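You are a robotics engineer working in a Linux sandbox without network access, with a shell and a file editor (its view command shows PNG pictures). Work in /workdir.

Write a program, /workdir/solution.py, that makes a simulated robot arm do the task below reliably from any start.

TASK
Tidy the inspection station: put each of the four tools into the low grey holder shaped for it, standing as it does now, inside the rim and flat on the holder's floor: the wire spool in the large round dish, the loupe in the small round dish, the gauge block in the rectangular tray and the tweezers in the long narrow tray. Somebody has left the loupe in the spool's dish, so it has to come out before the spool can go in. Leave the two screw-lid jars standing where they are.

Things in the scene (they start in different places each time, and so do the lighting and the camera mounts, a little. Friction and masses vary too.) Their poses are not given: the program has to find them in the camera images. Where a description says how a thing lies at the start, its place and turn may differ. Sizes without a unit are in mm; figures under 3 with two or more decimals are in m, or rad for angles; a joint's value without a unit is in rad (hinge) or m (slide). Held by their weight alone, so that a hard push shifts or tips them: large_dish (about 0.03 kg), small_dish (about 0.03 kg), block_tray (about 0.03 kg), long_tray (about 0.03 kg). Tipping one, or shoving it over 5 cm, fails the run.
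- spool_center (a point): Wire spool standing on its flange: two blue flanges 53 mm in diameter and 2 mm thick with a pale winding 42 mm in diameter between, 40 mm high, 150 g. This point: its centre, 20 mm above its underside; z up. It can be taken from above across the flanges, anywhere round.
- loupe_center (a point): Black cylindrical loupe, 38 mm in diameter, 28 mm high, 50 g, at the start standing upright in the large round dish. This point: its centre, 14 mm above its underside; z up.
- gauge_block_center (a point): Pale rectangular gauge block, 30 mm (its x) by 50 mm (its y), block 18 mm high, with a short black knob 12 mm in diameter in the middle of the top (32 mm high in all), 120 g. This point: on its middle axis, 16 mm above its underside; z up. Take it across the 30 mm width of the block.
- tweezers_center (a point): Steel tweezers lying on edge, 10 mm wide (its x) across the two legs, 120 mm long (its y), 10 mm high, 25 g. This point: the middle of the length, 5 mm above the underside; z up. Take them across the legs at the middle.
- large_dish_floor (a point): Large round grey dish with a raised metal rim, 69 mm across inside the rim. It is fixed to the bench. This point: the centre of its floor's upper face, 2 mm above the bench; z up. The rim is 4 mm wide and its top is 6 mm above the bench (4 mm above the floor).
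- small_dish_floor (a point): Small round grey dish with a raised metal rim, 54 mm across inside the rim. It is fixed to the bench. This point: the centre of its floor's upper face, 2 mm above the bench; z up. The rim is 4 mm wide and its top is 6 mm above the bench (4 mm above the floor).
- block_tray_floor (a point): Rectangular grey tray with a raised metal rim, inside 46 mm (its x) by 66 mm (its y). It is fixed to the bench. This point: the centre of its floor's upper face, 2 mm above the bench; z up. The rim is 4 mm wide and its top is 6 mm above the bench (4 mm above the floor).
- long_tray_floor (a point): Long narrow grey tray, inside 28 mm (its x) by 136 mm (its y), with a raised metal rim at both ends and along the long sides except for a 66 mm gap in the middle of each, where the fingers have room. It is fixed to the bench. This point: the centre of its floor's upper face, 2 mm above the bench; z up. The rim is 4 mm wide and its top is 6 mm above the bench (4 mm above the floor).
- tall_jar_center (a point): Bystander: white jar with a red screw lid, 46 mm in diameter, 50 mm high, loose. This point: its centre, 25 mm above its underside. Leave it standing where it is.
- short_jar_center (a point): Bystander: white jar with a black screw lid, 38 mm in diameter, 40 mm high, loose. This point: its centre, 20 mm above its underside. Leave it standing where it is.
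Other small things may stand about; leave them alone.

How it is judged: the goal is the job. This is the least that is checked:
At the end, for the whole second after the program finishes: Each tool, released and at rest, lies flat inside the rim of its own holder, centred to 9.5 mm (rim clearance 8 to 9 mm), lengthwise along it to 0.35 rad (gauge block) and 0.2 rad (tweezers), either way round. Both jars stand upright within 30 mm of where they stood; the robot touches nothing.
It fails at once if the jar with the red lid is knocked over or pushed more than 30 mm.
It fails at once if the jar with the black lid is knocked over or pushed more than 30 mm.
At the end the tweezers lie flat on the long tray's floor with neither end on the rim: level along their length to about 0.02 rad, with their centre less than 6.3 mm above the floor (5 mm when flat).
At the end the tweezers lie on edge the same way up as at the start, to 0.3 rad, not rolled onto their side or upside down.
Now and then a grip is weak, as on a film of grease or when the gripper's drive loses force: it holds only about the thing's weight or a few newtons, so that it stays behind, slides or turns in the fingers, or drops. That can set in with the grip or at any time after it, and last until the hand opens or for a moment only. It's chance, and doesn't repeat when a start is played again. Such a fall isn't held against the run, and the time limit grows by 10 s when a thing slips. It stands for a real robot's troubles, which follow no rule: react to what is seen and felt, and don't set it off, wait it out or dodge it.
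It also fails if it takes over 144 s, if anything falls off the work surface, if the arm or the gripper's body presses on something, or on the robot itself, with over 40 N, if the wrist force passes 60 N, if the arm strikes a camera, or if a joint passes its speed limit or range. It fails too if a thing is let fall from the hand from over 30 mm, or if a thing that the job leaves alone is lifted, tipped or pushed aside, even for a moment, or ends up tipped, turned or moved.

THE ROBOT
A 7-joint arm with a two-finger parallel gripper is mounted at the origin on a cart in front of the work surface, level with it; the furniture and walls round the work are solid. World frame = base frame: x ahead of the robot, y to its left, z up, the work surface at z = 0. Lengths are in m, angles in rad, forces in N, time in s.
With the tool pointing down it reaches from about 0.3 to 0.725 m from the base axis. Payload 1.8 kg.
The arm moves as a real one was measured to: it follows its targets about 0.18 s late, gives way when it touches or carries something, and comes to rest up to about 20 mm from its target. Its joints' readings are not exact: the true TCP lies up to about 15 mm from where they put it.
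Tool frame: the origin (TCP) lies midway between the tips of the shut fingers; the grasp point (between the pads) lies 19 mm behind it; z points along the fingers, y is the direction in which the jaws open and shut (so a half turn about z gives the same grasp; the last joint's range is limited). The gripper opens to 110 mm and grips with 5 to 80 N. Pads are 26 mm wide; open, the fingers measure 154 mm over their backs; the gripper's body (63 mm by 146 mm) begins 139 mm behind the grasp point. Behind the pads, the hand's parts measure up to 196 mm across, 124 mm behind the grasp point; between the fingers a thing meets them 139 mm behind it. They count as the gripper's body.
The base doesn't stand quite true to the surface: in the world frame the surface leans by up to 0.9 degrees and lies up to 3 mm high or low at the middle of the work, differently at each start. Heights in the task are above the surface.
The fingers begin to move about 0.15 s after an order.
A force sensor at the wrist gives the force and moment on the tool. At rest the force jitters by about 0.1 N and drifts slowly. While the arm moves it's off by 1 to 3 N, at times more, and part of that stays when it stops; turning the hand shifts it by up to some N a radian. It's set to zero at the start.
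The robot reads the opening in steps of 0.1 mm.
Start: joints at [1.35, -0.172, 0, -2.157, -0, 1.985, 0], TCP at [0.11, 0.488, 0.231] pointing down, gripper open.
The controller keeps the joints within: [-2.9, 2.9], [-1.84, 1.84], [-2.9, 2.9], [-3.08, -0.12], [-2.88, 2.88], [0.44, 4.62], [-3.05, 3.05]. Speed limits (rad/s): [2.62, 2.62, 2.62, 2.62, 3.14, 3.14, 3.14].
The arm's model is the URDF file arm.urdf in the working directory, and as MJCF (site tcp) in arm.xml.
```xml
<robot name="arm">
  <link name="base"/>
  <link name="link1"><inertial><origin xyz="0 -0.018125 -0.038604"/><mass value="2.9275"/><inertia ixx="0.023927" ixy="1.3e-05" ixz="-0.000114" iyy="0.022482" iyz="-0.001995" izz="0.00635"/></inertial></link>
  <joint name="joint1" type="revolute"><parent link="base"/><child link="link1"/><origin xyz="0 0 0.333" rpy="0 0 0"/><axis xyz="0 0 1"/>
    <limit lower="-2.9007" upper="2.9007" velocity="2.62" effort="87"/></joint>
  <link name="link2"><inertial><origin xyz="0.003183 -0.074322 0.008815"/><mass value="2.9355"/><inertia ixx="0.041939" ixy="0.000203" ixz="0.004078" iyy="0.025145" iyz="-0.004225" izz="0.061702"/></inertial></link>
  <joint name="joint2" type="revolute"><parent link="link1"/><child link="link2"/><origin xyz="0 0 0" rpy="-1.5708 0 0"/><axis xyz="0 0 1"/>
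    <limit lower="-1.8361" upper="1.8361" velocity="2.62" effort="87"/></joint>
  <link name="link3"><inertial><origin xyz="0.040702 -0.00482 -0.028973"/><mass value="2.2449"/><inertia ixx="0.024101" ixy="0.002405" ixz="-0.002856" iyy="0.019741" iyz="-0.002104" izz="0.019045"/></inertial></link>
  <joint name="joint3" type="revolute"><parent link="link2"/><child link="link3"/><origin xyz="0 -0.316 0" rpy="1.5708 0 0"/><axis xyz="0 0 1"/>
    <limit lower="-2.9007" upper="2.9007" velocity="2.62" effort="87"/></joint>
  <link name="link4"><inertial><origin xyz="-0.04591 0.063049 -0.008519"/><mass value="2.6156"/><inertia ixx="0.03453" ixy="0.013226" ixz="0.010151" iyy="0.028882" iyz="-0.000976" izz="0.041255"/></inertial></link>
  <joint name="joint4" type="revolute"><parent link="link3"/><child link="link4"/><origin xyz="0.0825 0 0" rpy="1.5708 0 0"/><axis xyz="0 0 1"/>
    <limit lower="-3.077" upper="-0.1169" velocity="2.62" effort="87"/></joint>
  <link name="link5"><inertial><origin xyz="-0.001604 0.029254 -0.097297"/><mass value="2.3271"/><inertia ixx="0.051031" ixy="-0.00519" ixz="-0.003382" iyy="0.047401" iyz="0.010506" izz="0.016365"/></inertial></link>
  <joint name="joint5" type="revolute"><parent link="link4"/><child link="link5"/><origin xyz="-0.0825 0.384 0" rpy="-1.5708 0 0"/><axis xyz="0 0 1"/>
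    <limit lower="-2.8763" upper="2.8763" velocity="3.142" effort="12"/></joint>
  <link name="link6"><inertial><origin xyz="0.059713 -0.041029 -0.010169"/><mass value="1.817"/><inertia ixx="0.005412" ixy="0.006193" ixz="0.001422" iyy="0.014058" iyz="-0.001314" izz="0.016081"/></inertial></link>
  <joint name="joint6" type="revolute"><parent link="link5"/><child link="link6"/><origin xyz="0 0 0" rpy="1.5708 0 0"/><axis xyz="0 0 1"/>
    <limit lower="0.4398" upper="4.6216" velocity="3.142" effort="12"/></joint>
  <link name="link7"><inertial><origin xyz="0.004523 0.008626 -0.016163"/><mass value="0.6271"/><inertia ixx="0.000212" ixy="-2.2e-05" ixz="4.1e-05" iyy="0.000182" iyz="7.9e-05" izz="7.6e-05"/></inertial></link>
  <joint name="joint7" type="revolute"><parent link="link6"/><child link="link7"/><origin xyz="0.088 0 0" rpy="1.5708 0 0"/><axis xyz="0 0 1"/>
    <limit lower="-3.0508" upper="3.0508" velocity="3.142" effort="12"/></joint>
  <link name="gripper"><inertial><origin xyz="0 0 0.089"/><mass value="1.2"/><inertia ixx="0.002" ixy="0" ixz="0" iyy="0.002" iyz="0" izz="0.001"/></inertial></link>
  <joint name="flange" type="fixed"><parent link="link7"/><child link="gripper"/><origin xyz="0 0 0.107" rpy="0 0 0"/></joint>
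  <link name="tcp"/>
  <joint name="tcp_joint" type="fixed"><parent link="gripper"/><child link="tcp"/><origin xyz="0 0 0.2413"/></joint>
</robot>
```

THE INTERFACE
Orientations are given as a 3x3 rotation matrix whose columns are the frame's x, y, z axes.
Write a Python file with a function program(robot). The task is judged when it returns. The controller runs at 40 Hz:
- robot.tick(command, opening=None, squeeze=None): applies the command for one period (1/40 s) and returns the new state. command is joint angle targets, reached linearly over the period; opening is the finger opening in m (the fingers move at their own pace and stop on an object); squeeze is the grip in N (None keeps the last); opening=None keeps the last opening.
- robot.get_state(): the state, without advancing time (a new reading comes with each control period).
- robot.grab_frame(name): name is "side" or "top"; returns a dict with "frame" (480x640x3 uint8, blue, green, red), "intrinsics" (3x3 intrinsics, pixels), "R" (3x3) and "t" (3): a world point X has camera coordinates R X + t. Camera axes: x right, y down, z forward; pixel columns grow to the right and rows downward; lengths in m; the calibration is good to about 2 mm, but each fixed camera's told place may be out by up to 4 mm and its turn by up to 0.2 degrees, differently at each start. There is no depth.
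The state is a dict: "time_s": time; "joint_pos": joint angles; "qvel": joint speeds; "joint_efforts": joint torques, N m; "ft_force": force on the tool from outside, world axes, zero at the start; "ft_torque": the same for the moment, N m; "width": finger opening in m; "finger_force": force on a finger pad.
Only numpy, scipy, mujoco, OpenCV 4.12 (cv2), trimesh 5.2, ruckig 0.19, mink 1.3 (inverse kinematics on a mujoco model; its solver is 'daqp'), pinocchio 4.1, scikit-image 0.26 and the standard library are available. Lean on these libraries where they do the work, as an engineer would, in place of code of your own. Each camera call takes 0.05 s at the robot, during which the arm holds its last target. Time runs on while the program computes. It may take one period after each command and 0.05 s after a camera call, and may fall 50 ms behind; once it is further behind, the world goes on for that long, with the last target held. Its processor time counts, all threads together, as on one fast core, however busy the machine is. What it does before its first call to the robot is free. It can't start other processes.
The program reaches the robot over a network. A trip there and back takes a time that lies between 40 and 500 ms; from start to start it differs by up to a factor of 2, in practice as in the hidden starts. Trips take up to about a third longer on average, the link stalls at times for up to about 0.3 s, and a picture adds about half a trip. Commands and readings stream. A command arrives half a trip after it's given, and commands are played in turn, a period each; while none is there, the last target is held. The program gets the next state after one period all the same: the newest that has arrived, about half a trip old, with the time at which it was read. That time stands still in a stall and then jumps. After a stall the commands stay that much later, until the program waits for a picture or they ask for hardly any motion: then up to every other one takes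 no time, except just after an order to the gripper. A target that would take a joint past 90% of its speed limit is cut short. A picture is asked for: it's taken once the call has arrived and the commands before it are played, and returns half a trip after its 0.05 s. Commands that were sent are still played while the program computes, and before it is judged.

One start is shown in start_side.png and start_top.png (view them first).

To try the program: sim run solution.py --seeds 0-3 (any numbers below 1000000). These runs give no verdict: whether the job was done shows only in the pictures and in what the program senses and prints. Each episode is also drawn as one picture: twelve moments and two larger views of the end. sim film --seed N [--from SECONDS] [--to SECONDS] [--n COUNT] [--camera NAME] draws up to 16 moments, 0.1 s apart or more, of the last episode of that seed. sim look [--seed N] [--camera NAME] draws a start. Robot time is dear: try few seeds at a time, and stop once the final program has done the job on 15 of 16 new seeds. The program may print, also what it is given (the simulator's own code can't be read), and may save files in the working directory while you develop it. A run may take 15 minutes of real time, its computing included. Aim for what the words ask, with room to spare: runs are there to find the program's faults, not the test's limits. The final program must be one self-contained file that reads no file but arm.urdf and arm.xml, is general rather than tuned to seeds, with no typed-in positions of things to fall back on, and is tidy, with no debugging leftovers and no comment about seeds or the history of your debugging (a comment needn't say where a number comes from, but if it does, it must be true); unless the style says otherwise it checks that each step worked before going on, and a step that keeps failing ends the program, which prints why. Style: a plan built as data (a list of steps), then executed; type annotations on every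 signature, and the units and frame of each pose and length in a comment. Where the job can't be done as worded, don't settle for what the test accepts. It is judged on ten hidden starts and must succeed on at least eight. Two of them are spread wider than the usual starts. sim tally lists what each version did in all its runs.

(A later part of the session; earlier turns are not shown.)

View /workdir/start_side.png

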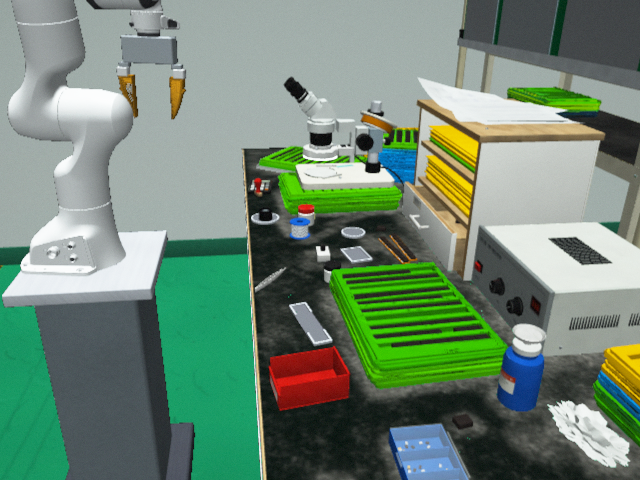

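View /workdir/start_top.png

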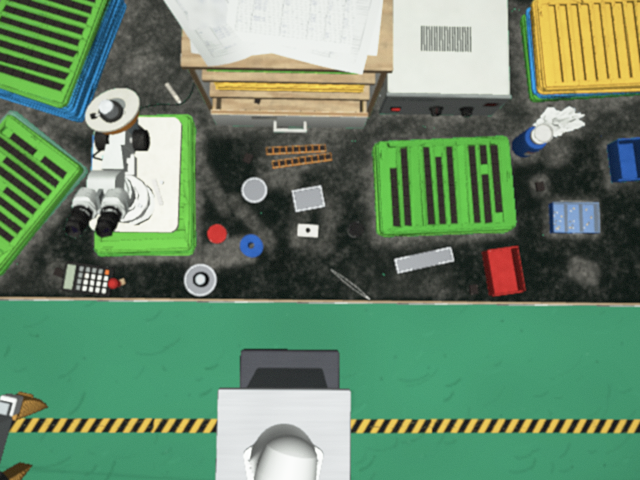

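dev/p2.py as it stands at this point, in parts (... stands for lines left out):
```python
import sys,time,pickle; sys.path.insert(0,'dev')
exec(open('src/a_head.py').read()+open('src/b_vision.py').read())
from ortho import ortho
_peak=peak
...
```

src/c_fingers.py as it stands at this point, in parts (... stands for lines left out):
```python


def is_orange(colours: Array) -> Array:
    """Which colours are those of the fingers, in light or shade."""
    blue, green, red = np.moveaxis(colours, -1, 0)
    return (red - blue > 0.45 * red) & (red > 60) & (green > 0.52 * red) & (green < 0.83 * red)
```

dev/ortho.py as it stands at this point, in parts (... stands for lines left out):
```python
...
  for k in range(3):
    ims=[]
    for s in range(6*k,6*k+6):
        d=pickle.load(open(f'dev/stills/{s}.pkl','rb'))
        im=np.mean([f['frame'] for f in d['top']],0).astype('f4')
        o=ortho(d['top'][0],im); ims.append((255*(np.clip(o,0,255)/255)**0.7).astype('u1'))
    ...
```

```bash
cd /workdir; sed -i 's/np.arange(0.26, 0.76, CELL)/np.arange(0.30, 0.76, CELL)/' src/b_vision.py
python - <<'E'
s=open('src/b_vision.py').read()
s=s.replace("""    middle = origin + direction * (BLOCK_BODY.height - origin[2]) / direction[2] * np.array([0, 0, 1]) + [*(knob.point - origin)[:2], 0]
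""","""    middle = np.array([*knob.point[:2], BLOCK_BODY_HEIGHT])
""").replace("    origin, direction = picture.camera.ray(picture.camera.project(knob.point))\n","")
open('src/b_vision.py','w').write(s)
s=open('src/a_head.py').read()
s=s.replace("BLOCK_BODY = replace(BLOCK, height=0.018)  # the block without its knob","BLOCK_BODY_HEIGHT = 0.018  # m, of the block without its knob").replace(", Iterator","")
open('src/a_head.py','w').write(s)
s=open('src/d_arm.py').read()
s=s.replace("[0.8, 0.95, 0.55, 0.72, 0.85, 0.64, 0.32])  # N m","[0.76, 0.85, 0.55, 0.70, 0.87, 0.73, 0.33])  # N m\nJOINT_BIAS = np.array([0, -0.36, 0, 0, 0, 0, 0])  # N m")
open('src/d_arm.py','w').write(s)
E
cat > src/c_fingers.py <<'E'

# ---------------------------------------------------------------- calibration

PAD_WIDTH = 0.026  # m
FINGER_DEPTHS = np.array([0.0, 0.020, 0.040, 0.060, 0.090])  # m, back from the tip
FINGER_THICKNESS = np.array([0.002, 0.013, 0.0215, 0.0285, 0.036])  # m, at those depths
FINGER_MARK = np.array([0.0, 0.0, -0.030])  # m, tool frame: the point that a view of the fingers locates


def is_orange(colours: Array) -> Array:
    """Which colours are those of the fingers, in light or shade."""
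    blue, green, red = np.moveaxis(colours, -1, 0)
    return (red - blue > 0.45 * red) & (red > 60) & (green > 0.52 * red) & (green < 0.83 * red)


def is_pale(colours: Array) -> Array:
    """Which colours are those of the holders."""
    return colours.min(-1) > 100


def silhouette(camera: Camera, corners: Array) -> tuple[Array, Array, Array]:
    """Pixels round a convex body with these corners (m, world), outward normals and the world points."""
    seen = camera.project(corners)
    hull = cv2.convexHull(seen.astype(np.float32), returnPoints=False).ravel()
    edges = seen[np.roll(hull, -1)] - seen[hull]
    lengths = np.linalg.norm(edges, axis=1)
    place = np.interp(np.arange(0.5, lengths.sum(), 1.0), np.r_[0, np.cumsum(lengths)], np.arange(len(hull) + 1))
    edge, share = place.astype(int), (place % 1)[:, None]
    points = (1 - share) * corners[hull[edge]] + share * corners[np.roll(hull, -1)[edge]]
    return camera.project(points), (edges[:, ::-1] * [1, -1] / lengths[:, None])[edge], points


def finger_outline(camera: Camera, tcp: Array, axes: Array, opening: float) -> tuple[Array, Array]:
    """Pixels round the front parts of both fingers, and outward normals; tcp (m) and axes in the world."""
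    pixels, normals = [], []
    for side in (-1, 1):
        corners = np.array([[x, side * (opening / 2 + y), -depth]
                            for depth, thickness in zip(FINGER_DEPTHS, FINGER_THICKNESS)
                            for x in (-PAD_WIDTH / 2, PAD_WIDTH / 2) for y in (0, thickness)])  # m, tool frame
        around, outward, points = silhouette(camera, tcp + corners @ axes.T)
        front = (tcp - points) @ axes[:, 2] < 0.065
        pixels.append(around[front])
        normals.append(outward[front])
    return np.vstack(pixels), np.vstack(normals)


def outline_shift(picture: Picture, pixels: Array, normals: Array,
                  belongs: Callable[[Array], Array]) -> tuple[Array, Array] | None:
    """How far (pixels) a thing appears from its expected outline, and the covariance; None if it is hidden."""
    shifts = np.mgrid[-8:9, -8:9].reshape(2, -1).T.astype(float)
    within = belongs(picture.sample(shifts[:, None] + (pixels - 1.2 * normals)))
    without = belongs(picture.sample(shifts[:, None] + (pixels + 1.2 * normals)))
    bearings = np.round(np.arctan2(normals[:, 1], normals[:, 0]) / (np.pi / 2)).astype(int) % 4
    weights = 1 / np.sqrt(np.bincount(bearings)[bearings])  # so that short sides count beside long ones
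    rough = np.r_[shifts[np.argmax((within & ~without) @ weights)], 0.0]
    fit = rough.copy()  # column, row, growth of the outline
    for _ in range(3):
        offsets, inside, outside = edge_offsets(picture, pixels + fit[:2] + fit[2] * normals, normals)
        good = belongs(inside) & ~belongs(outside)
        if good.sum() < max(25, 0.35 * len(good)):
            return None
        matrix = np.vstack([np.c_[normals, np.ones(len(normals))][good], np.diag([0.3, 0.3, 4.0])])
        fit += robust_solve(matrix, np.r_[offsets[good], matrix[-3:] @ (rough - fit)], 0.3)
    return fit[:2], 2 * np.linalg.inv(matrix.T @ matrix)[:2, :2] + 0.2**2 * np.eye(2)


class Calibration:
    """The errors of the joint readings, of the cameras' told poses and of the bench, fitted to all evidence.

    The values are: seven joint offsets (rad, true minus read); the top and then the side camera's move (m)
    and turn (rad), in the world; the bench's z at BENCH_MIDDLE (m) and its slopes along world x and y.
    """

    BENCH_MIDDLE = np.array([0.5, 0.0])  # m, world
    EXPECTED = np.r_[0, 0, 0, 0, 0.015, -0.008, 0, np.zeros(15)]  # the wrist's offsets as measured on this arm
    SPREAD = np.r_[[0.005] * 4, 0.010, 0.010, 0.005, ([0.003] * 3 + [0.002] * 3) * 2, 0.002, 0.009, 0.009]

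    def __init__(self, kinematics: Kinematics, told: dict[str, Camera]) -> None:
        self.kinematics, self.told = kinematics, told
        self.values = self.EXPECTED.copy()
        self.matrix, self.wanted = np.eye(len(self.values)), np.zeros(len(self.values))

    @property
    def offsets(self) -> Array:
        """What to add to the joint readings (rad)."""
        return self.values[:7]

    def hand(self, readings: Array) -> tuple[Array, Array]:
        """The true TCP (m) and tool axes, in the world, at these joint readings."""
        return self.kinematics.forward(readings + self.offsets)

    def camera(self, name: str) -> Camera:
        """The corrected camera."""
        return self.told[name].corrected(self.values[7:13] if name == "top" else self.values[13:19])

    def bench(self, place: Array) -> float:
        """The z of the bench (m) at a place (m, world)."""
        return self.values[19] + self.values[20:] @ (place[:2] - self.BENCH_MIDDLE)

    def locate(self, seen: Sighting) -> Array:
        """The point of the bench (m, world) under the middle of a thing."""
        origin, direction = self.camera("top").ray(self.told["top"].project(seen.point))
        z = self.bench(seen.point)
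        return np.array([*(origin + direction * (z + seen.point[2] - origin[2]) / direction[2])[:2], z])

    def learn(self, misfit: Callable[[], Array], covariance: Array) -> None:
        """Add the evidence that misfit(), which depends on the values, is zero but for noise."""
        values, now = self.values, misfit()
        columns = []
        for step in np.diag(self.SPREAD):
            self.values = values + 0.01 * step
            columns.append((misfit() - now) / 0.01)
        whiten = np.linalg.inv(np.linalg.cholesky(covariance))
        rows = whiten @ np.transpose(columns)
        self.matrix = np.vstack([self.matrix, rows])
        self.wanted = np.r_[self.wanted, rows @ ((values - self.EXPECTED) / self.SPREAD) - whiten @ now]
        self.values = self.EXPECTED + self.SPREAD * robust_solve(self.matrix, self.wanted, 1.5)

    def learn_view(self, name: str, picture: Picture, outline: tuple[Array, Array], belongs: Callable[[Array], Array],
                   mark: Callable[[], Array]) -> bool:
        """Learn from how far a body, with its mark (m, world), appears from its outline; False if hidden."""
        found = outline_shift(picture, *outline, belongs)
        if found is not None:
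            pixel = self.camera(name).project(mark()) + found[0]
            self.learn(lambda: self.camera(name).project(mark()) - pixel, found[1])
        return found is not None

    def learn_fingers(self, name: str, picture: Picture, readings: Array, opening: float) -> bool:
        """Learn from a picture of the fingers, opening (m) apart; False if they are hidden."""
        def mark() -> Array:
            tcp, axes = self.hand(readings)
            return tcp + axes @ FINGER_MARK

        outline = finger_outline(self.camera(name), *self.hand(readings), opening)
        return self.learn_view(name, picture, outline, is_orange, mark)

    def learn_holder(self, side: Picture, holder: Sighting) -> None:
        """Tie the side camera and the bench to the top camera, by a holder that both see."""
        shape = holder.shape
        rim = shape.outline()[0] if shape.round else np.array([[1, 1], [1, -1], [-1, 1], [-1, -1]]) * [shape.length / 2, shape.width / 2]
        corners = np.array([[*(turn(holder.yaw) @ point), z] for point in rim for z in (0, shape.height)])
        outline = silhouette(self.camera("side"), self.locate(holder) + corners)[:2]
        self.learn_view("side", side, outline, is_pale, lambda: self.locate(holder))

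    def learn_touch(self, readings: Array, height: float, spread: float) -> None:
        """Learn that at these joint readings the TCP was at this height (m), give or take spread (m)."""
        def misfit() -> Array:
            tcp = self.hand(readings)[0]
            return np.array([tcp[2] - self.bench(tcp) - height])

        self.learn(misfit, np.array([[spread**2]]))

    def learn_transfer(self, before: Sighting, gripped: Array, released: Array, after: Sighting) -> None:
        """Learn that a tool ended midway between the jaws and where it was along the pads when gripped."""
        def in_hand(seen: Sighting, readings: Array) -> Array:
            tcp, axes = self.hand(readings)
            return (self.locate(seen) - tcp)[:2] @ axes[:2, :2]

        self.learn(lambda: in_hand(after, released) - in_hand(before, gripped) * [1, 0], np.diag([0.0015, 0.001]) ** 2)

E
python - <<'E'
s=open('/workdir/src/b_vision.py').read()
s=s.replace('''        wanted = np.r_[(offsets / scale)[good], np.zeros(4)]
        step = least_squares(lambda x: matrix @ x - wanted, np.zeros(4), lambda x: matrix, loss="soft_l1",
                             f_scale=0.2, max_nfev=8).x
''','''        step = robust_solve(matrix, np.r_[(offsets / scale)[good], np.zeros(4)], 0.2)
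''')
s=s.replace('''def best_match(''','''def robust_solve(matrix: Array, wanted: Array, scale: float) -> Array:
    """Solve matrix x = wanted, giving less weight to rows that miss by more than scale."""
    start = np.linalg.lstsq(matrix, wanted)[0]
    return least_squares(lambda x: matrix @ x - wanted, start, lambda x: matrix, loss="soft_l1", f_scale=scale, max_nfev=10).x


def best_match(''')
open('/workdir/src/b_vision.py','w').write(s)
E
cat > src/e_motion.py <<'E'

class Arm:
    """Straight-line moves of the true TCP, with the arm's lag and friction fed forward."""

    def __init__(self, robot: Any, kinematics: Kinematics, calibration: Calibration) -> None:
        self.robot, self.kinematics, self.calibration = robot, kinematics, calibration
        self.state = robot.get_state()
        self.joints = self.readings.copy()  # rad, as read: where the arm is meant to be
        self.speeds = np.zeros(7)  # rad/s
        self.opening = self.state["width"]  # m, as last ordered
        self.load = 0.0  # N, the weight in the hand
        tcp, axes = calibration.hand(self.joints)
        self.pose = Pose(tcp, np.arctan2(axes[1, 0], axes[0, 0]))  # where the hand is meant to be

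    @property
    def readings(self) -> Array:
        """The joint angles as last read (rad)."""
        return self.state["joint_pos"]

    @property
    def tcp(self) -> Array:
        """Where the TCP was last (m, world)."""
        return self.calibration.hand(self.readings)[0]

    def tick(self, joints: Array, **gripper: float) -> None:
        """Send the target that brings the joints to these readings (rad) in one period."""
        speeds = (joints - self.joints) / PERIOD
        torques = JOINT_FRICTION * np.tanh(speeds / 0.003) + JOINT_BIAS
        lead = self.kinematics.lead(joints, speeds, (speeds - self.speeds) / PERIOD, torques, UNCARRIED_WEIGHT + self.load)
        self.joints, self.speeds = joints, speeds
        self.state = self.robot.tick(joints + lead, **gripper)

    def wait(self, seconds: float) -> None:
        """Hold the present target."""
        for _ in range(round(seconds / PERIOD)):
            self.tick(self.joints)

    def settle(self) -> None:
        """Hold until the readings show that the commands sent so far are played and the arm is at rest."""
        self.wait(0.3)
        still = 0
        for _ in range(40):
            before = self.state["time_s"]
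            self.tick(self.joints)
            still = still + (self.state["time_s"] > before) if np.abs(self.state["qvel"]).max() < 0.015 else 0
            if still >= 4:
                return

    def adopt(self) -> None:
        """Take the place where the resting arm is for where it is meant to be, which ends any pressing."""
        self.joints = self.readings.copy()
        self.pose = replace(self.pose, point=self.tcp)

    def move(self, goal: Pose, speed: float, stop: Callable[[], bool] | None = None) -> bool:
        """Move straight to a pose at up to speed (m/s); False if stop() ended the move."""
        start, offsets = self.pose, self.calibration.offsets
        solved = self.kinematics.inverse(start, self.joints + offsets)
        gap = self.joints + offsets - solved  # left by a new calibration or by adopt(); closed along the way
        spans = np.abs([np.linalg.norm(goal.point - start.point), goal.yaw - start.yaw, goal.lean - start.lean])
        spans = np.maximum(spans, [0.004, 0.01, 0.01])  # m, rad, rad
        limits = np.array([[speed, 1.0, 6.0], [1.5, 4.0, 20.0], [0.8, 2.0, 10.0]]) / spans[:, None]
        wish, trajectory = ruckig.InputParameter(1), ruckig.Trajectory(1)
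        wish.current_position, wish.target_position = [0.0], [1.0]
        wish.max_velocity, wish.max_acceleration, wish.max_jerk = limits.min(0)[:, None].tolist()
        ruckig.Ruckig(1).calculate(wish, trajectory)
        for time in np.arange(PERIOD, trajectory.duration + PERIOD, PERIOD):
            share = trajectory.at_time(min(time, trajectory.duration))[0][0]
            self.pose = start.toward(goal, share)
            solved = self.kinematics.inverse(self.pose, solved)
            self.tick(solved + (1 - share) * gap - offsets)
            if stop is not None and stop():
                self.speeds = np.zeros(7)
                return False
        return True

    def force_guard(self, limit: float) -> Callable[[], bool]:
        """A test of whether the upward force on the hand has grown by limit (N) from what it is now."""
        resting = self.state["ft_force"][2]
        return lambda: self.state["ft_force"][2] - resting > limit

    def lower_until_touch(self, z: float, depth: float) -> bool:
        """Lower the TCP to where contact is expected (m, world z) and up to depth (m) further; True on contact."""
        touching, pressing = self.force_guard(1.5), self.force_guard(6.0)
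        above = self.pose.point[2] - z
        free = above < 0.025 or self.move(self.pose.raised(0.015 - above), 0.08, pressing)
        for under in np.arange(0.006, depth + 0.001, 0.006):
            free = free and self.move(self.pose.raised(z - under - self.pose.point[2]), 0.025, pressing)
            self.settle()
            if self.tcp[2] - self.pose.point[2] > 0.002 and touching():
                self.adopt()
                return True
            free = True
        return False

    def set_opening(self, opening: float) -> None:
        """Order the fingers to an opening (m) at their own pace."""
        self.opening = opening
        self.tick(self.joints, opening=opening)

    def ease_fingers(self, opening: float, squeeze: float) -> None:
        """Bring the fingers slowly to an opening (m), gripping with squeeze (N) whatever stops them."""
        start = self.state["width"]
        for between in np.linspace(start, opening, int(abs(opening - start) / (0.05 * PERIOD)) + 2)[1:]:
            self.tick(self.joints, opening=between, squeeze=squeeze)
        self.opening = opening

    def picture(self, name: str) -> Picture:
        """A picture from the camera "top" or "side"; the state is then that of the picture's moment."""
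        picture = grab(self.robot, name)
        self.state = self.robot.get_state()
        return picture


def grab(robot: Any, name: str) -> Picture:
    """A picture from the camera "top" or "side"."""
    frame = robot.grab_frame(name)
    return Picture(frame["frame"].astype(np.float32), Camera(frame["intrinsics"], frame["R"], frame["t"]))


# ---------------------------------------------------------------- keeping clear of things

CLUTTER_HEIGHT = 0.10  # m, assumed for whatever stands on the bench and is not one of the known things
TRAVEL_HEIGHT = 0.075  # m, of the empty hand's TCP
CARRY_GAP = 0.018  # m, kept under a carried tool
WRIST_RANGE = (-0.26, 2.89)  # rad, of the last joint: a half turn, with the wrist's connector to the right


def find_clutter(picture: Picture, known: list[Sighting]) -> Array:
    """Places (m, world xy) on the edges of everything that is not bench, floor or a known thing."""
    view = cv2.GaussianBlur(plan_view(picture, 0.02), (0, 0), 0.7)
    bench = (view.mean(2) < 140) & (np.ptp(view, axis=2) < 35)
    floor = (view[..., 0] > view[..., 2] + 12) & (view[..., 1] > view[..., 0])
    clutter = ~bench & ~floor
    for seen in known:
        clutter &= ~footprint(seen, 0.010)
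    clutter = cv2.morphologyEx(clutter.astype(np.uint8), cv2.MORPH_OPEN, disc(0.012))
    clutter = ndimage.binary_fill_holes(cv2.morphologyEx(clutter, cv2.MORPH_CLOSE, disc(0.024)))
    return MAP_XY[clutter & ~ndimage.binary_erosion(clutter)][::2]


def obstacle_points(clutter: Array, things: list[Sighting]) -> Array:
    """Rows of x, y (m, world) and height (m) along the edges of the clutter and of these things."""
    rows = [np.c_[clutter, np.full(len(clutter), CLUTTER_HEIGHT)]]
    for seen in things:
        edge = seen.point[:2] + seen.shape.outline(32)[0] @ turn(seen.yaw).T
        rows.append(np.c_[edge, np.full(len(edge), seen.shape.height + FLOOR_HEIGHT)])
    return np.vstack(rows)


def gaps(obstacles: Array, pose: Pose, half_length: float, half_width: float | Array) -> Array:
    """The level distance (m) from each obstacle point to a box round the TCP, sized (m) along tool x and y."""
    local = np.abs((obstacles[:, :2] - pose.point[:2]) @ turn(pose.yaw))
    return np.maximum(local[:, 0] - half_length, local[:, 1] - half_width)


def finger_room(obstacles: Array, pose: Pose, tip_height: float, opening: float) -> float:
    """The least level distance (m) from the open fingers, with their tips at this height (m), to an obstacle."""
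    tall = obstacles[obstacles[:, 2] > tip_height]
    backs = opening / 2 + np.interp(tall[:, 2] - tip_height, FINGER_DEPTHS, FINGER_THICKNESS)
    return gaps(tall, pose, PAD_WIDTH / 2, backs).min(initial=1.0)


def reachable_yaw(point: Array, yaw: float) -> float:
    """This yaw, or the one a half turn from it, whichever keeps the wrist in its range at a point (m, world)."""
    middle = np.arctan2(point[1], point[0]) - np.mean(WRIST_RANGE)
    return middle + fold(yaw - middle)


def plan_route(obstacles: Array, start: Pose, goal: Pose, half_length: float, half_width: float,
               least: float) -> tuple[list[Pose], float]:
    """The corners of a route, straight or with one bend, and the height (m; least or more) it passes over."""
    def judge(corners: list[Pose]) -> tuple[float, float]:
        nearest, length = np.full(len(obstacles), np.inf), 0.0
        for first, second in zip(corners, corners[1:]):
            span = np.linalg.norm((second.point - first.point)[:2])
            length += span
            for share in np.linspace(0, 1, 2 + int((span + half_length * abs(second.yaw - first.yaw)) / 0.02)):
                nearest = np.minimum(nearest, gaps(obstacles, first.toward(second, share), half_length, half_width))
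        height = obstacles[nearest < 0.012, 2].max(initial=least)
        crowding = max(0.05 - nearest[obstacles[:, 2] >= CLUTTER_HEIGHT].min(initial=1.0), 0)
        return height + crowding + 0.05 * length + 0.01 * len(corners), height

    obstacles = obstacles[obstacles[:, 2] > least]
    routes = [[start, goal]]
    span = goal.point - start.point
    sideways = np.array([-span[1], span[0], 0]) / max(np.hypot(*span[:2]), 1e-6)
    for share in (0.25, 0.5, 0.75):
        on_line = start.toward(goal, share)
        for aside in (-0.15, -0.10, -0.05, 0.05, 0.10, 0.15):
            bend = replace(on_line, point=on_line.point + aside * sideways)
            if bend.point[0] > NEAREST_BEND and np.hypot(*bend.point[:2]) < 0.68:
                routes.append([start, bend, goal])
    verdicts = [judge(route) for route in routes]
    best = int(np.argmin([cost for cost, _ in verdicts]))
    return routes[best][1:], verdicts[best][1]

E
sed -i 's/^WRIST_RANGE = /NEAREST_BEND = 0.39  # m, world x: routes bend no nearer the base than this, so that they stay over the bench\nWRIST_RANGE = /' src/e_motion.py
python - <<'E'
s=open('/workdir/src/d_arm.py').read()
s=s.replace('''        return replace(self, point=self.point + [0, 0, rise])
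''','''        return replace(self, point=self.point + [0, 0, rise])

    def toward(self, goal: Pose, share: float) -> Pose:
        """The pose this share of the way to a goal."""
        return Pose(self.point + share * (goal.point - self.point), self.yaw + share * (goal.yaw - self.yaw),
                    self.lean + share * (goal.lean - self.lean))
''')
open('/workdir/src/d_arm.py','w').write(s)
E
cat > src/f_job.py <<'E'

# ---------------------------------------------------------------- the job

TIME_LIMIT = 144.0  # s
STOW_TIME = 19.0  # s, that one try at stowing a tool may take
TRIES = 4  # for each step
RIM_MARGIN = 0.003  # m, wanted between a seated tool and the rim
FAST, BRISK = 0.45, 0.2  # m/s
# Poses (m, world) that leave the top camera's view of the bench free.
PARKS = (Pose(np.array([0.22, 0.36, 0.12]), 0.0), Pose(np.array([0.22, -0.36, 0.12]), -1.6))


class Station:
    """The arm, its calibration and what the top camera last saw."""

    def __init__(self, robot: Any, kinematics: Kinematics) -> None:
        frames = [grab(robot, "top"), grab(robot, "top")]
        self.first = replace(frames[0], image=(frames[0].image + frames[1].image) / 2)
        self.side = grab(robot, "side")
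        self.calibration = Calibration(kinematics, {"top": self.first.camera, "side": self.side.camera})
        self.arm = Arm(robot, kinematics, self.calibration)
        self.seen: dict[Shape, Sighting] = {}
        self.clutter = np.zeros((0, 2))  # m, world xy

    def find_tools(self, picture: Picture) -> None:
        """Find the four tools in a picture from above; a tool that is not seen standing is forgotten."""
        holders = {shape: self.seen[shape] for shape in HOLDERS}
        finders = {SPOOL: find_spool, LOUPE: find_loupe, BLOCK: find_block,
                   TWEEZERS: lambda view: find_tweezers(streaks(view, holders, self.first, self.tools_but(TWEEZERS)))}
        for shape, finder in finders.items():
            try:
                self.seen[shape] = finder(picture)
            except StepFailed:
                self.seen.pop(shape, None)

    def tools_but(self, tool: Shape) -> list[Sighting]:
        """The other tools that are seen."""
        return [self.seen[shape] for shape in (SPOOL, LOUPE, BLOCK, TWEEZERS) if shape != tool and shape in self.seen]

    def look(self) -> None:
        """Park the empty hand and find the holders and tools anew."""
        self.travel(min(PARKS, key=lambda park: np.linalg.norm(park.point - self.arm.pose.point)))
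        picture = self.arm.picture("top")
        found = find_holders(picture)
        for shape in HOLDERS:
            self.seen[shape] = fit_outline(picture, found.get(shape, self.seen[shape]), paler_inside)
        self.find_tools(picture)

    def obstacles(self, *ignored: Shape) -> Array:
        """Rows of x, y (m, world) and height (m) along the edges of everything but the ignored things."""
        return obstacle_points(self.clutter, [seen for shape, seen in self.seen.items() if shape not in ignored])

    def at_height(self, pose: Pose, height: float) -> Pose:
        """This pose with the TCP at a height (m) above the bench."""
        return pose.raised(self.calibration.bench(pose.point) + height - pose.point[2])

    def travel(self, goal: Pose, opening: float | None = None) -> None:
        """Take the empty hand up, round the clutter and to a pose, setting the fingers (m) on the way."""
        arm = self.arm
        route, height = plan_route(self.obstacles(), arm.pose, goal, PAD_WIDTH / 2, 0.04, TRAVEL_HEIGHT - CARRY_GAP)
        clear = self.at_height(arm.pose, height + CARRY_GAP)
        if clear.point[2] > arm.pose.point[2] + 0.005:
            arm.move(clear, BRISK)
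        if opening is not None:
            arm.set_opening(opening)
        for corner in route:
            arm.move(corner.raised(max(self.at_height(corner, height + CARRY_GAP).point[2] - corner.point[2], 0)), FAST)

    def watch_fingers(self, *cameras: str) -> bool:
        """Let the arm come to rest and learn from pictures of the fingers; True if each camera saw them."""
        self.arm.wait(0.25)
        views = [(name, self.arm.picture(name), self.arm.readings, self.arm.state["width"]) for name in cameras]
        return all([self.calibration.learn_fingers(*view) for view in views])


@dataclass(frozen=True)
class Survey:
    """Find everything in the first pictures, and tie the two cameras together."""

    def __str__(self) -> str:
        return "survey the bench"

    def attempt(self, station: Station) -> None:
        """Do the step once, or raise StepFailed."""
        station.seen = find_holders(station.first)
        if all(shape in station.seen for shape in HOLDERS):
            station.seen |= {TALL_JAR: find_tall_jar(station.first), SHORT_JAR: find_short_jar(station.first)}
            station.find_tools(station.first)
        missing = [shape.name for shape in (*HOLDERS, SPOOL, LOUPE, BLOCK, TWEEZERS) if shape not in station.seen]
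        if missing:
            station.first = station.arm.picture("top")
            raise StepFailed(f"not seen: {', '.join(missing)}")
        station.clutter = find_clutter(station.first, list(station.seen.values()))
        for shape in HOLDERS:
            station.calibration.learn_holder(station.side, station.seen[shape])


@dataclass(frozen=True)
class ShowFingers:
    """Lean the hand so that both cameras see the fingers, and calibrate the arm by them."""

    pose: Pose

    def __str__(self) -> str:
        return f"show the fingers at {self.pose.point}"

    def attempt(self, station: Station) -> None:
        """Do the step once, or raise StepFailed."""
        station.arm.set_opening(0.07)
        station.arm.move(self.pose, FAST)
        if not station.watch_fingers("side", "top"):
            raise StepFailed("the cameras do not both see the fingers")


@dataclass(frozen=True)
class Stow:
    """Put a tool into its holder, unless it is seated there already, and check it from above."""

    tool: Shape
    holder: Shape
    tip_height: float  # m, of the fingertips above the tool's underside when they hold it
    squeeze: float  # N
    weight: float  # N

    def __str__(self) -> str:
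        return f"put the {self.tool.name} into the {self.holder.name}"

    def margin(self, station: Station) -> float:
        """The least distance (m) from the tool to the inside of the rim; negative if it is not within it."""
        if self.tool not in station.seen:
            raise StepFailed(f"the {self.tool.name} is not to be seen standing within reach")
        tool, holder = station.seen[self.tool], station.seen[self.holder]
        offset = (station.calibration.locate(tool) - station.calibration.locate(holder))[:2]
        room = np.array([self.holder.length, self.holder.width]) / 2 - RIM_WIDTH
        half = np.array([self.tool.length, self.tool.width]) / 2
        if self.tool.round:
            return room[0] - half[0] - np.linalg.norm(offset)
        return (room - np.abs(offset @ turn(holder.yaw)) - np.abs(turn(tool.yaw - holder.yaw)) @ half).min()

    def choose_hand(self, station: Station, seen: Sighting, plays: tuple[float, ...], near: float) -> tuple[float, float]:
        """The yaw (near the given one if free) and opening (m) that give the fingers most room at a thing."""
        obstacles = station.obstacles(self.tool, seen.shape)
        yaws = np.arange(0, np.pi, np.pi / 18) if self.tool.round else [seen.yaw]

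        def merit(choice: tuple[float, float]) -> float:
            yaw, opening = choice
            room = finger_room(obstacles, Pose(seen.point, yaw), self.tip_height - 0.003, opening)
            play = (opening - self.tool.width) / 2
            return min(room, play) + 0.2 * min(room, 0.02) - 0.0005 * abs(yaw - near)

        return max(((reachable_yaw(seen.point, yaw), self.tool.width + play) for yaw in yaws for play in plays), key=merit)

    def holding(self, station: Station) -> bool:
        """Whether the fingers are as far apart as the tool is wide."""
        return abs(station.arm.state["width"] - self.tool.width) < 0.3 * self.tool.width + 0.002

    def pick(self, station: Station) -> None:
        """Close the fingers on the tool."""
        arm, calibration, seen = station.arm, station.calibration, station.seen[self.tool]
        yaw, opening = self.choose_hand(station, seen, (0.010, 0.016, 0.024), np.arctan2(seen.point[1], seen.point[0]) - 0.8)
        station.travel(Pose(calibration.locate(seen), yaw), opening)
        station.watch_fingers("side")
        foot = Pose(calibration.locate(seen), yaw)
        beneath = [shape for shape in HOLDERS if cells(shape, station.seen[shape].yaw, 0, (seen.point - station.seen[shape].point)[:2])]
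        floor = FLOOR_HEIGHT if beneath else 0.0
        blocked = arm.force_guard(6.0)
        arm.adopt()
        if arm.move(foot.raised(self.tool.height + 0.010), BRISK, blocked) and self.tool == TWEEZERS:
            if not arm.lower_until_touch(foot.point[2] + floor, 0.018) or arm.tcp[2] > foot.point[2] + floor + 0.007:
                raise StepFailed("the fingertips did not find the bench beside the tweezers")
            calibration.learn_touch(arm.readings, floor + 0.0003, 0.002 if beneath else 0.0007)
            arm.adopt()
            arm.move(arm.pose.raised(self.tip_height), BRISK)
        elif blocked() or not arm.move(foot.raised(floor + self.tip_height), 0.06, blocked):
            raise StepFailed("the fingers met something on the way down")
        arm.ease_fingers(self.tool.width - 0.006, self.squeeze)
        arm.set_opening(0.0)
        arm.settle()
        if not self.holding(station):
            raise StepFailed(f"the fingers closed to {arm.state['width'] * 1000:.0f} mm")

    def place(self, station: Station) -> None:
        """Carry the tool to its holder, no higher than the things on the way ask, and stand it on the floor."""
        arm, calibration, holder = station.arm, station.calibration, station.seen[self.holder]
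        tcp, axes = calibration.hand(arm.readings)
        along = (calibration.locate(station.seen[self.tool]) - tcp) @ axes[:, 0]  # m, of the tool from the TCP, tool x
        yaw, _ = self.choose_hand(station, holder, (0.012,), arm.pose.yaw)

        def seat() -> Pose:
            return Pose(calibration.locate(holder) + [*(turn(yaw) @ [-along, 0]), FLOOR_HEIGHT + self.tip_height], yaw)

        def lost() -> bool:
            return not self.holding(station)

        route, height = plan_route(station.obstacles(self.tool), arm.pose, seat(), max(self.tool.length, PAD_WIDTH) / 2,
                                   self.tool.width / 2 + 0.02, self.holder.height)
        arm.load = self.weight
        for corner in (arm.pose, *route):
            if not arm.move(station.at_height(corner, height + CARRY_GAP + self.tip_height), 0.3, lost):
                raise StepFailed(f"the {self.tool.name} slipped from the fingers")
        station.watch_fingers("side")
        arm.adopt()
        if lost() or not arm.move(seat().raised(0.012), 0.12, lost):
            raise StepFailed(f"the {self.tool.name} slipped from the fingers")
        if not arm.lower_until_touch(seat().point[2], 0.012):
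            raise StepFailed(f"the {self.tool.name} did not touch down")

    def let_go(self, station: Station) -> None:
        """Open the fingers, having first stood down whatever still hangs in them."""
        arm = station.arm
        if arm.load:
            arm.settle()
            if arm.state["width"] > 0.003:
                arm.lower_until_touch(station.at_height(arm.pose, self.tip_height).point[2], 0.006)
        arm.load = 0.0
        arm.wait(0.1)
        arm.ease_fingers(max(arm.state["width"] + 0.012, arm.opening), self.squeeze)
        arm.wait(0.3)

    def attempt(self, station: Station) -> None:
        """Do the step once, or raise StepFailed."""
        arm = station.arm
        if self.tool not in station.seen:
            station.look()
        margin = self.margin(station)
        late = arm.state["time_s"] + STOW_TIME > TIME_LIMIT
        if margin >= (0.0 if late else RIM_MARGIN):
            return
        before = station.seen[self.tool]
        try:
            self.pick(station)
            gripped = arm.readings
            self.place(station)
            released, arm.load = arm.readings, 0.0
        finally:
            self.let_go(station)
            station.look()
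        margin = self.margin(station)
        if margin > -0.003:
            station.calibration.learn_transfer(before, gripped, released, station.seen[self.tool])
        if margin < RIM_MARGIN:
            raise StepFailed(f"it ended {margin * 1000:.1f} mm from the rim")


Step = Survey | ShowFingers | Stow
STOWING = [
    Stow(TWEEZERS, LONG_TRAY, tip_height=0.002, squeeze=20.0, weight=0.25),
    Stow(BLOCK, BLOCK_TRAY, tip_height=0.007, squeeze=30.0, weight=1.2),
    Stow(LOUPE, SMALL_DISH, tip_height=0.009, squeeze=20.0, weight=0.5),
    Stow(SPOOL, LARGE_DISH, tip_height=0.009, squeeze=30.0, weight=1.5),
]
PLAN: list[Step] = [
    Survey(),
    ShowFingers(Pose(np.array([0.50, 0.16, 0.12]), 0.31, lean=0.65)),  # m, world
    ShowFingers(Pose(np.array([0.63, -0.02, 0.12]), -0.03, lean=0.65)),
    ShowFingers(Pose(np.array([0.48, -0.28, 0.12]), -0.53, lean=0.65)),
    *STOWING,
    *STOWING,  # once more, for any tool that a later step disturbed
]


def program(robot: Any) -> None:
    """Carry out the plan, trying each step up to TRIES times."""
    station = Station(robot, Kinematics())
    for step in PLAN:
        for _ in range(TRIES):
            try:
                step.attempt(station)
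                break
            except StepFailed as failure:
                print(f"{station.arm.state['time_s']:.1f} s: could not {step}: {failure}")
        else:
            print(f"Giving up: could not {step} in {TRIES} tries.")
            return
    print("Done. Clear of the rim by " + ", ".join(f"{step.margin(station) * 1000:.1f} mm ({step.tool.name})" for step in STOWING))
E
python - <<'E'
s=open('/workdir/src/b_vision.py').read()
s=s.replace("first: Picture) -> Array:","first: Picture, others: list[Sighting]) -> Array:").replace("""        evidence[covered] = 1.5 * change[covered]
""","""        evidence[covered] = 1.5 * change[covered]
    for seen in others:
        evidence[footprint(seen, 0.008)] = 0
""")
open('/workdir/src/b_vision.py','w').write(s)
E
cat > dev/trace.py <<'E'

# ---- dev tracing
import pickle as _pk
_program=program
class _R:
    def __init__(s,r): s.r=r; s.log=[]; s.pics=[]
    def get_state(s): return s.r.get_state()
    def tick(s,c,**k):
        st=s.r.tick(c,**k); s.log.append((c,st,k)); return st
    def grab_frame(s,n):
        f=s.r.grab_frame(n); s.pics.append((n,f,s.r.get_state())); return f
def _wrap(cls,name,post):
    f=getattr(cls,name)
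    def g(*a,**k):
        r=f(*a,**k); post(r,*a); return r
    setattr(cls,name,g)
def _mm(x): return (np.asarray(x)*1e3).round(1)
def _t(st): return f"{st.arm.state['time_s']:.1f}"
def _in(st,seen):
    p,R=st.calibration.hand(st.arm.readings); return _mm((st.calibration.locate(seen)-p)@R),'tilt',_mm(R[2,:2]),'yaw',round(st.arm.pose.yaw,2),round(fold(np.arctan2(R[1,0],R[0,0])-st.arm.pose.yaw),3)
_wrap(Stow,'pick',lambda r,s,st:print(_t(st),'pick',s.tool.name,st.arm.pose.point[:2].round(2),*_in(st,st.seen[s.tool]),'w',_mm(st.arm.state['width']),round(st.arm.state['finger_force'],1)))
_wrap(Stow,'place',lambda r,s,st:print(_t(st),' place',st.arm.pose.point[:2].round(2),*_in(st,st.seen[s.holder]),'w',_mm(st.arm.state['width']),round(st.arm.state['finger_force'],1),'F',st.arm.state['ft_force'].round(1)))
_ST=[]
def _lt(r,c,before,g,rel,after):
    st=_ST[0]; h=st.seen[[s.holder for s in STOWING if s.tool==after.shape][0]]
    print(_t(st),'  off',_mm(c.locate(after)-c.locate(h))[:2],round(fold(after.yaw-h.yaw),3),'last res',((c.matrix@((c.values-c.EXPECTED)/c.SPREAD)-c.wanted)[-2:]).round(1))
_wrap(Calibration,'learn_transfer',_lt)
_wrap(Station,'__init__',lambda r,s,*a:_ST.append(s))
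_wrap(Calibration,'learn_view',lambda r,c,n,p,o,b,m:None if r else print('   unseen',n,b.__name__))
_pr=plan_route
def plan_route(o,s,g,a,b,l):
    r=_pr(o,s,g,a,b,l)
    if r[1]>l or len(r[0])>1: print('   route',len(r[0]),round(r[1],3),'carry' if l<.02 else '')
    return r
def program(robot):
    r=_R(robot)
    try: _program(r)
    finally:
        c=_ST[0].calibration; res=(c.matrix@((c.values-c.EXPECTED)/c.SPREAD)-c.wanted)[22:]
        print('cal',_mm(c.values[:7]),_mm(c.values[19:]),'res rms',res.std().round(2),abs(res).max().round(1))
        k=int((1+r.pics[0][1]['t'][0])*1e6); print('KEY',k); _pk.dump((r.log,r.pics),open(f'dev/runs/{k}.pkl','wb'))
E
mkdir -p dev/runs; cat > dev/go.sh <<'E'
cd /workdir; cat src/[a-f]_*.py > solution.py; cat solution.py dev/trace.py > dev/traced.py
sim run dev/traced.py --seeds $1 | tee dev/last.log
python - <<'P'
import re,os
for blk in re.split(r'(?m)^(?=seed \d+:)',open('dev/last.log').read()):
    m=re.match(r'seed (\d+):.*?KEY (\d+)',blk,re.S)
    if m: os.rename(f'dev/runs/{m[2]}.pkl',f'dev/runs/s{m[1]}.pkl')
P
E
cat src/[a-f]_*.py > solution.py
cat > dev/p3.py <<'E'
import sys,time,pickle; sys.path.insert(0,'.')
from solution import *
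np.set_printoptions(precision=1,suppress=True,linewidth=200)
class R:
    def __init__(s,d): s.d={k:list(v) for k,v in d.items()}
    def grab_frame(s,n): return s.d[n].pop(0)
    def get_state(s): return dict(joint_pos=np.array([1.35,-.172,0,-2.157,0,1.985,0]),width=.11,time_s=0)
ims=[]
for s in range(20):
    st=Station(R(pickle.load(open(f'dev/stills/{s}.pkl','rb'))),Kinematics()); t=time.process_time(); Survey().attempt(st); t=time.process_time()-t
    c=st.calibration; print(s,round(t,2),(c.matrix@((c.values-c.EXPECTED)/c.SPREAD)-c.wanted)[22:],c.values[19:]*1e3,len(st.clutter),end=' ')
    im=plan_view(st.first,.02).astype('u1'); im=cv2.resize(im,None,fx=1.5,fy=1.5)
    px=lambda p:tuple((((np.array(p[:2])-MAP_XY[0,0])/CELL)[::-1]*1.5).round().astype(int))
    for o in st.obstacles(): cv2.circle(im,px(o),1,(255,0,255),-1)
    for k in STOWING:
        a,b=st.seen[k.tool],st.seen[k.holder]; y,o=k.choose_hand(st,a,(.01,.016,.024),0); y2,o2=k.choose_hand(st,b,(.012,),y)
        t=time.process_time(); r,h=plan_route(st.obstacles(k.tool),Pose(a.point,y),Pose(b.point,y2),max(k.tool.length,.026)/2,k.tool.width/2+.02,.006);t=time.process_time()-t
        print('|',round(1e3*finger_room(st.obstacles(k.tool),Pose(a.point,y),k.tip_height,o)),round(1e3*finger_room(st.obstacles(k.tool,k.holder,LOUPE),Pose(b.point,y2),k.tip_height,o2)),'h',round(h*1e3),end=' ')
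        P=[a.point]+[p.point for p in r]
        for u,v in zip(P,P[1:]): cv2.line(im,px(u),px(v),(0,255,255),1)
        st.seen[k.tool]=Sighting(k.tool,b.point,b.yaw)
    print(round(t,2)); ims.append(im[::-1,::-1][:,100:740])
cv2.imwrite('/tmp/a.png',np.vstack([np.hstack(ims[i:i+3]) for i in range(0,15,3)]))
E
python dev/p3.py
```

View /tmp/a.png

```text
0 0.54 [ 0.3 -0.4  0.2  0.2  0.3  0.3 -0.3 -0.1] [ 0.6 -2.   8.5] 798 | 35 48 h 34 | 57 27 h 42 | 18 68 h 8 | 59 35 h 8 0.01
1 0.57 [ 0.1  0.  -0.6 -0.5  0.2  0.4] [-0.5 -9.  -0.5] 885 | 23 18 h 52 | 10 38 h 42 | 16 35 h 42 | 21 25 h 52 0.01
2 0.55 [-0.   0.  -0.4 -0.2  0.5 -0.1  0.5  0.5] [ 0.5  5.  10.9] 810 | 9 61 h 8 | 11 5 h 42 | 38 37 h 12 | 71 42 h 8 0.01
3 0.57 [ 0.3  9.6  0.1 -0.3 -1.1 -8.5  0.1 -0. ] [ -0.9  46.4 -28.9] 854 | 30 25 h 8 | 20 0 h 42 | 70 23 h 8 | 26 77 h 8 0.01
4 0.44 [-0.8  0.4 -0.2  0.   0.8  0.3  0.2 -0.7] [ 0.  -4.  -1.9] 858 | 47 21 h 52 | 14 -1 h 42 | 41 24 h 42 | 33 34 h 8 0.01
5 0.57 [ 0.6  0.   0.4  0.3 -0.2 -0.1 -0.2 -0.1] [ 0.3  1.4 13.6] 799 | 28 12 h 34 | 36 30 h 8 | 37 42 h 42 | 60 29 h 8 0.01
6 0.52 [ 0.4  0.3 -0.5  0.  -0.4  0.4 -0.1 -0.4] [ 1.1 -7.9 -0.7] 842 | 32 28 h 100 | 30 20 h 42 | 42 51 h 12 | 25 55 h 8 0.01
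7 0.52 [ 0.2 -0.1  0.   0.4  0.1 -0.  -0.4 -0.1] [ 0.7  3.  10.1] 886 | 36 22 h 34 | 28 37 h 8 | 53 24 h 42 | 88 16 h 8 0.01
8 0.56 [ 0.1  0.1  0.  -0.1 -0.   0.2 -0.1 -0.1] [ 0.3 -3.9 -2.7] 818 | 22 53 h 34 | 44 16 h 42 | 9 49 h 12 | 47 18 h 8 0.02
9 0.59 [-1.   1.9  0.4 -2.   0.6  0.3  0.2 -0.3] [ 0.2  4.7 -5.1] 809 | 53 11 h 8 | 16 20 h 8 | 28 21 h 42 | 49 28 h 8 0.01
10 0.54 [ 0.3 -0.  -0.1  0.1 -0.2 -0.2  0.3  0.3] [ 0.8 -8.6  4.8] 825 | 11 13 h 8 | 61 25 h 8 | 53 30 h 8 | 22 43 h 8 0.01
11 0.53 [-0.3 -0.   0.2  0.4 -0.5 -0.1  0.6 -0.2] [ 0.3  4.  -4.8] 903 | 36 -10 h 100 | 22 28 h 8 | 29 30 h 42 | 36 21 h 42 0.01
12 0.6 [-0.3  0.   0.6 -0.4  0.1  0.5] [ 0.4  9.7 -6.8] 860 | 48 41 h 42 | 43 2 h 8 | 20 20 h 42 | 20 26 h 8 0.01
13 0.53 [ 0.  -0.4  0.2 -0.  -0.1  0.6] [ 0.3 -5.7  3.9] 824 | 28 2 h 100 | 38 6 h 42 | 36 25 h 8 | 58 24 h 8 0.02
14 0.61 [ 0.  -0.2  0.1 -0.1 -0.1  0.4 -0.  -0.2] [-0.5  5.  -3.1] 896 | 52 -1 h 8 | 17 28 h 8 | 50 22 h 42 | 93 38 h 8 0.02
15 0.58 [ 0.4 -0.1 -0.1  0.1  0.1 -0.2 -0.4  0.2] [-0.5  0.5 11. ] 809 | -1 14 h 52 | 38 36 h 8 | 25 34 h 8 | 23 49 h 8 0.01
16 0.57 [-0.3  0.2 -0.3  0.  -0.3  0.   0.8 -0.1] [ 0.9 -1.8 -9.1] 870 | 33 39 h 42 | 39 24 h 42 | 14 21 h 8 | 21 21 h 42 0.01
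17 0.51 [ 0.5  0.   0.  -0.2 -0.1  0.4 -0.  -0.1] [-0.4  4.5  7.9] 832 | 27 58 h 42 | 61 17 h 8 | 31 31 h 42 | 39 31 h 8 0.01
18 0.57 [ 0.4  0.4  0.6 -0.2 -0.1 -0.2 -0.6  0.4] [0.6 8.7 6.3] 894 | 33 10 h 42 | 13 6 h 42 | 30 27 h 52 | 53 25 h 8 0.01
19 0.54 [ 0.2 -0.2  0.3 -0.2 -0.2  0.5] [-0.4  6.7  8.2] 840 | 60 23 h 8 | 13 -3 h 42 | 29 42 h 42 | 38 23 h 8 0.01
```

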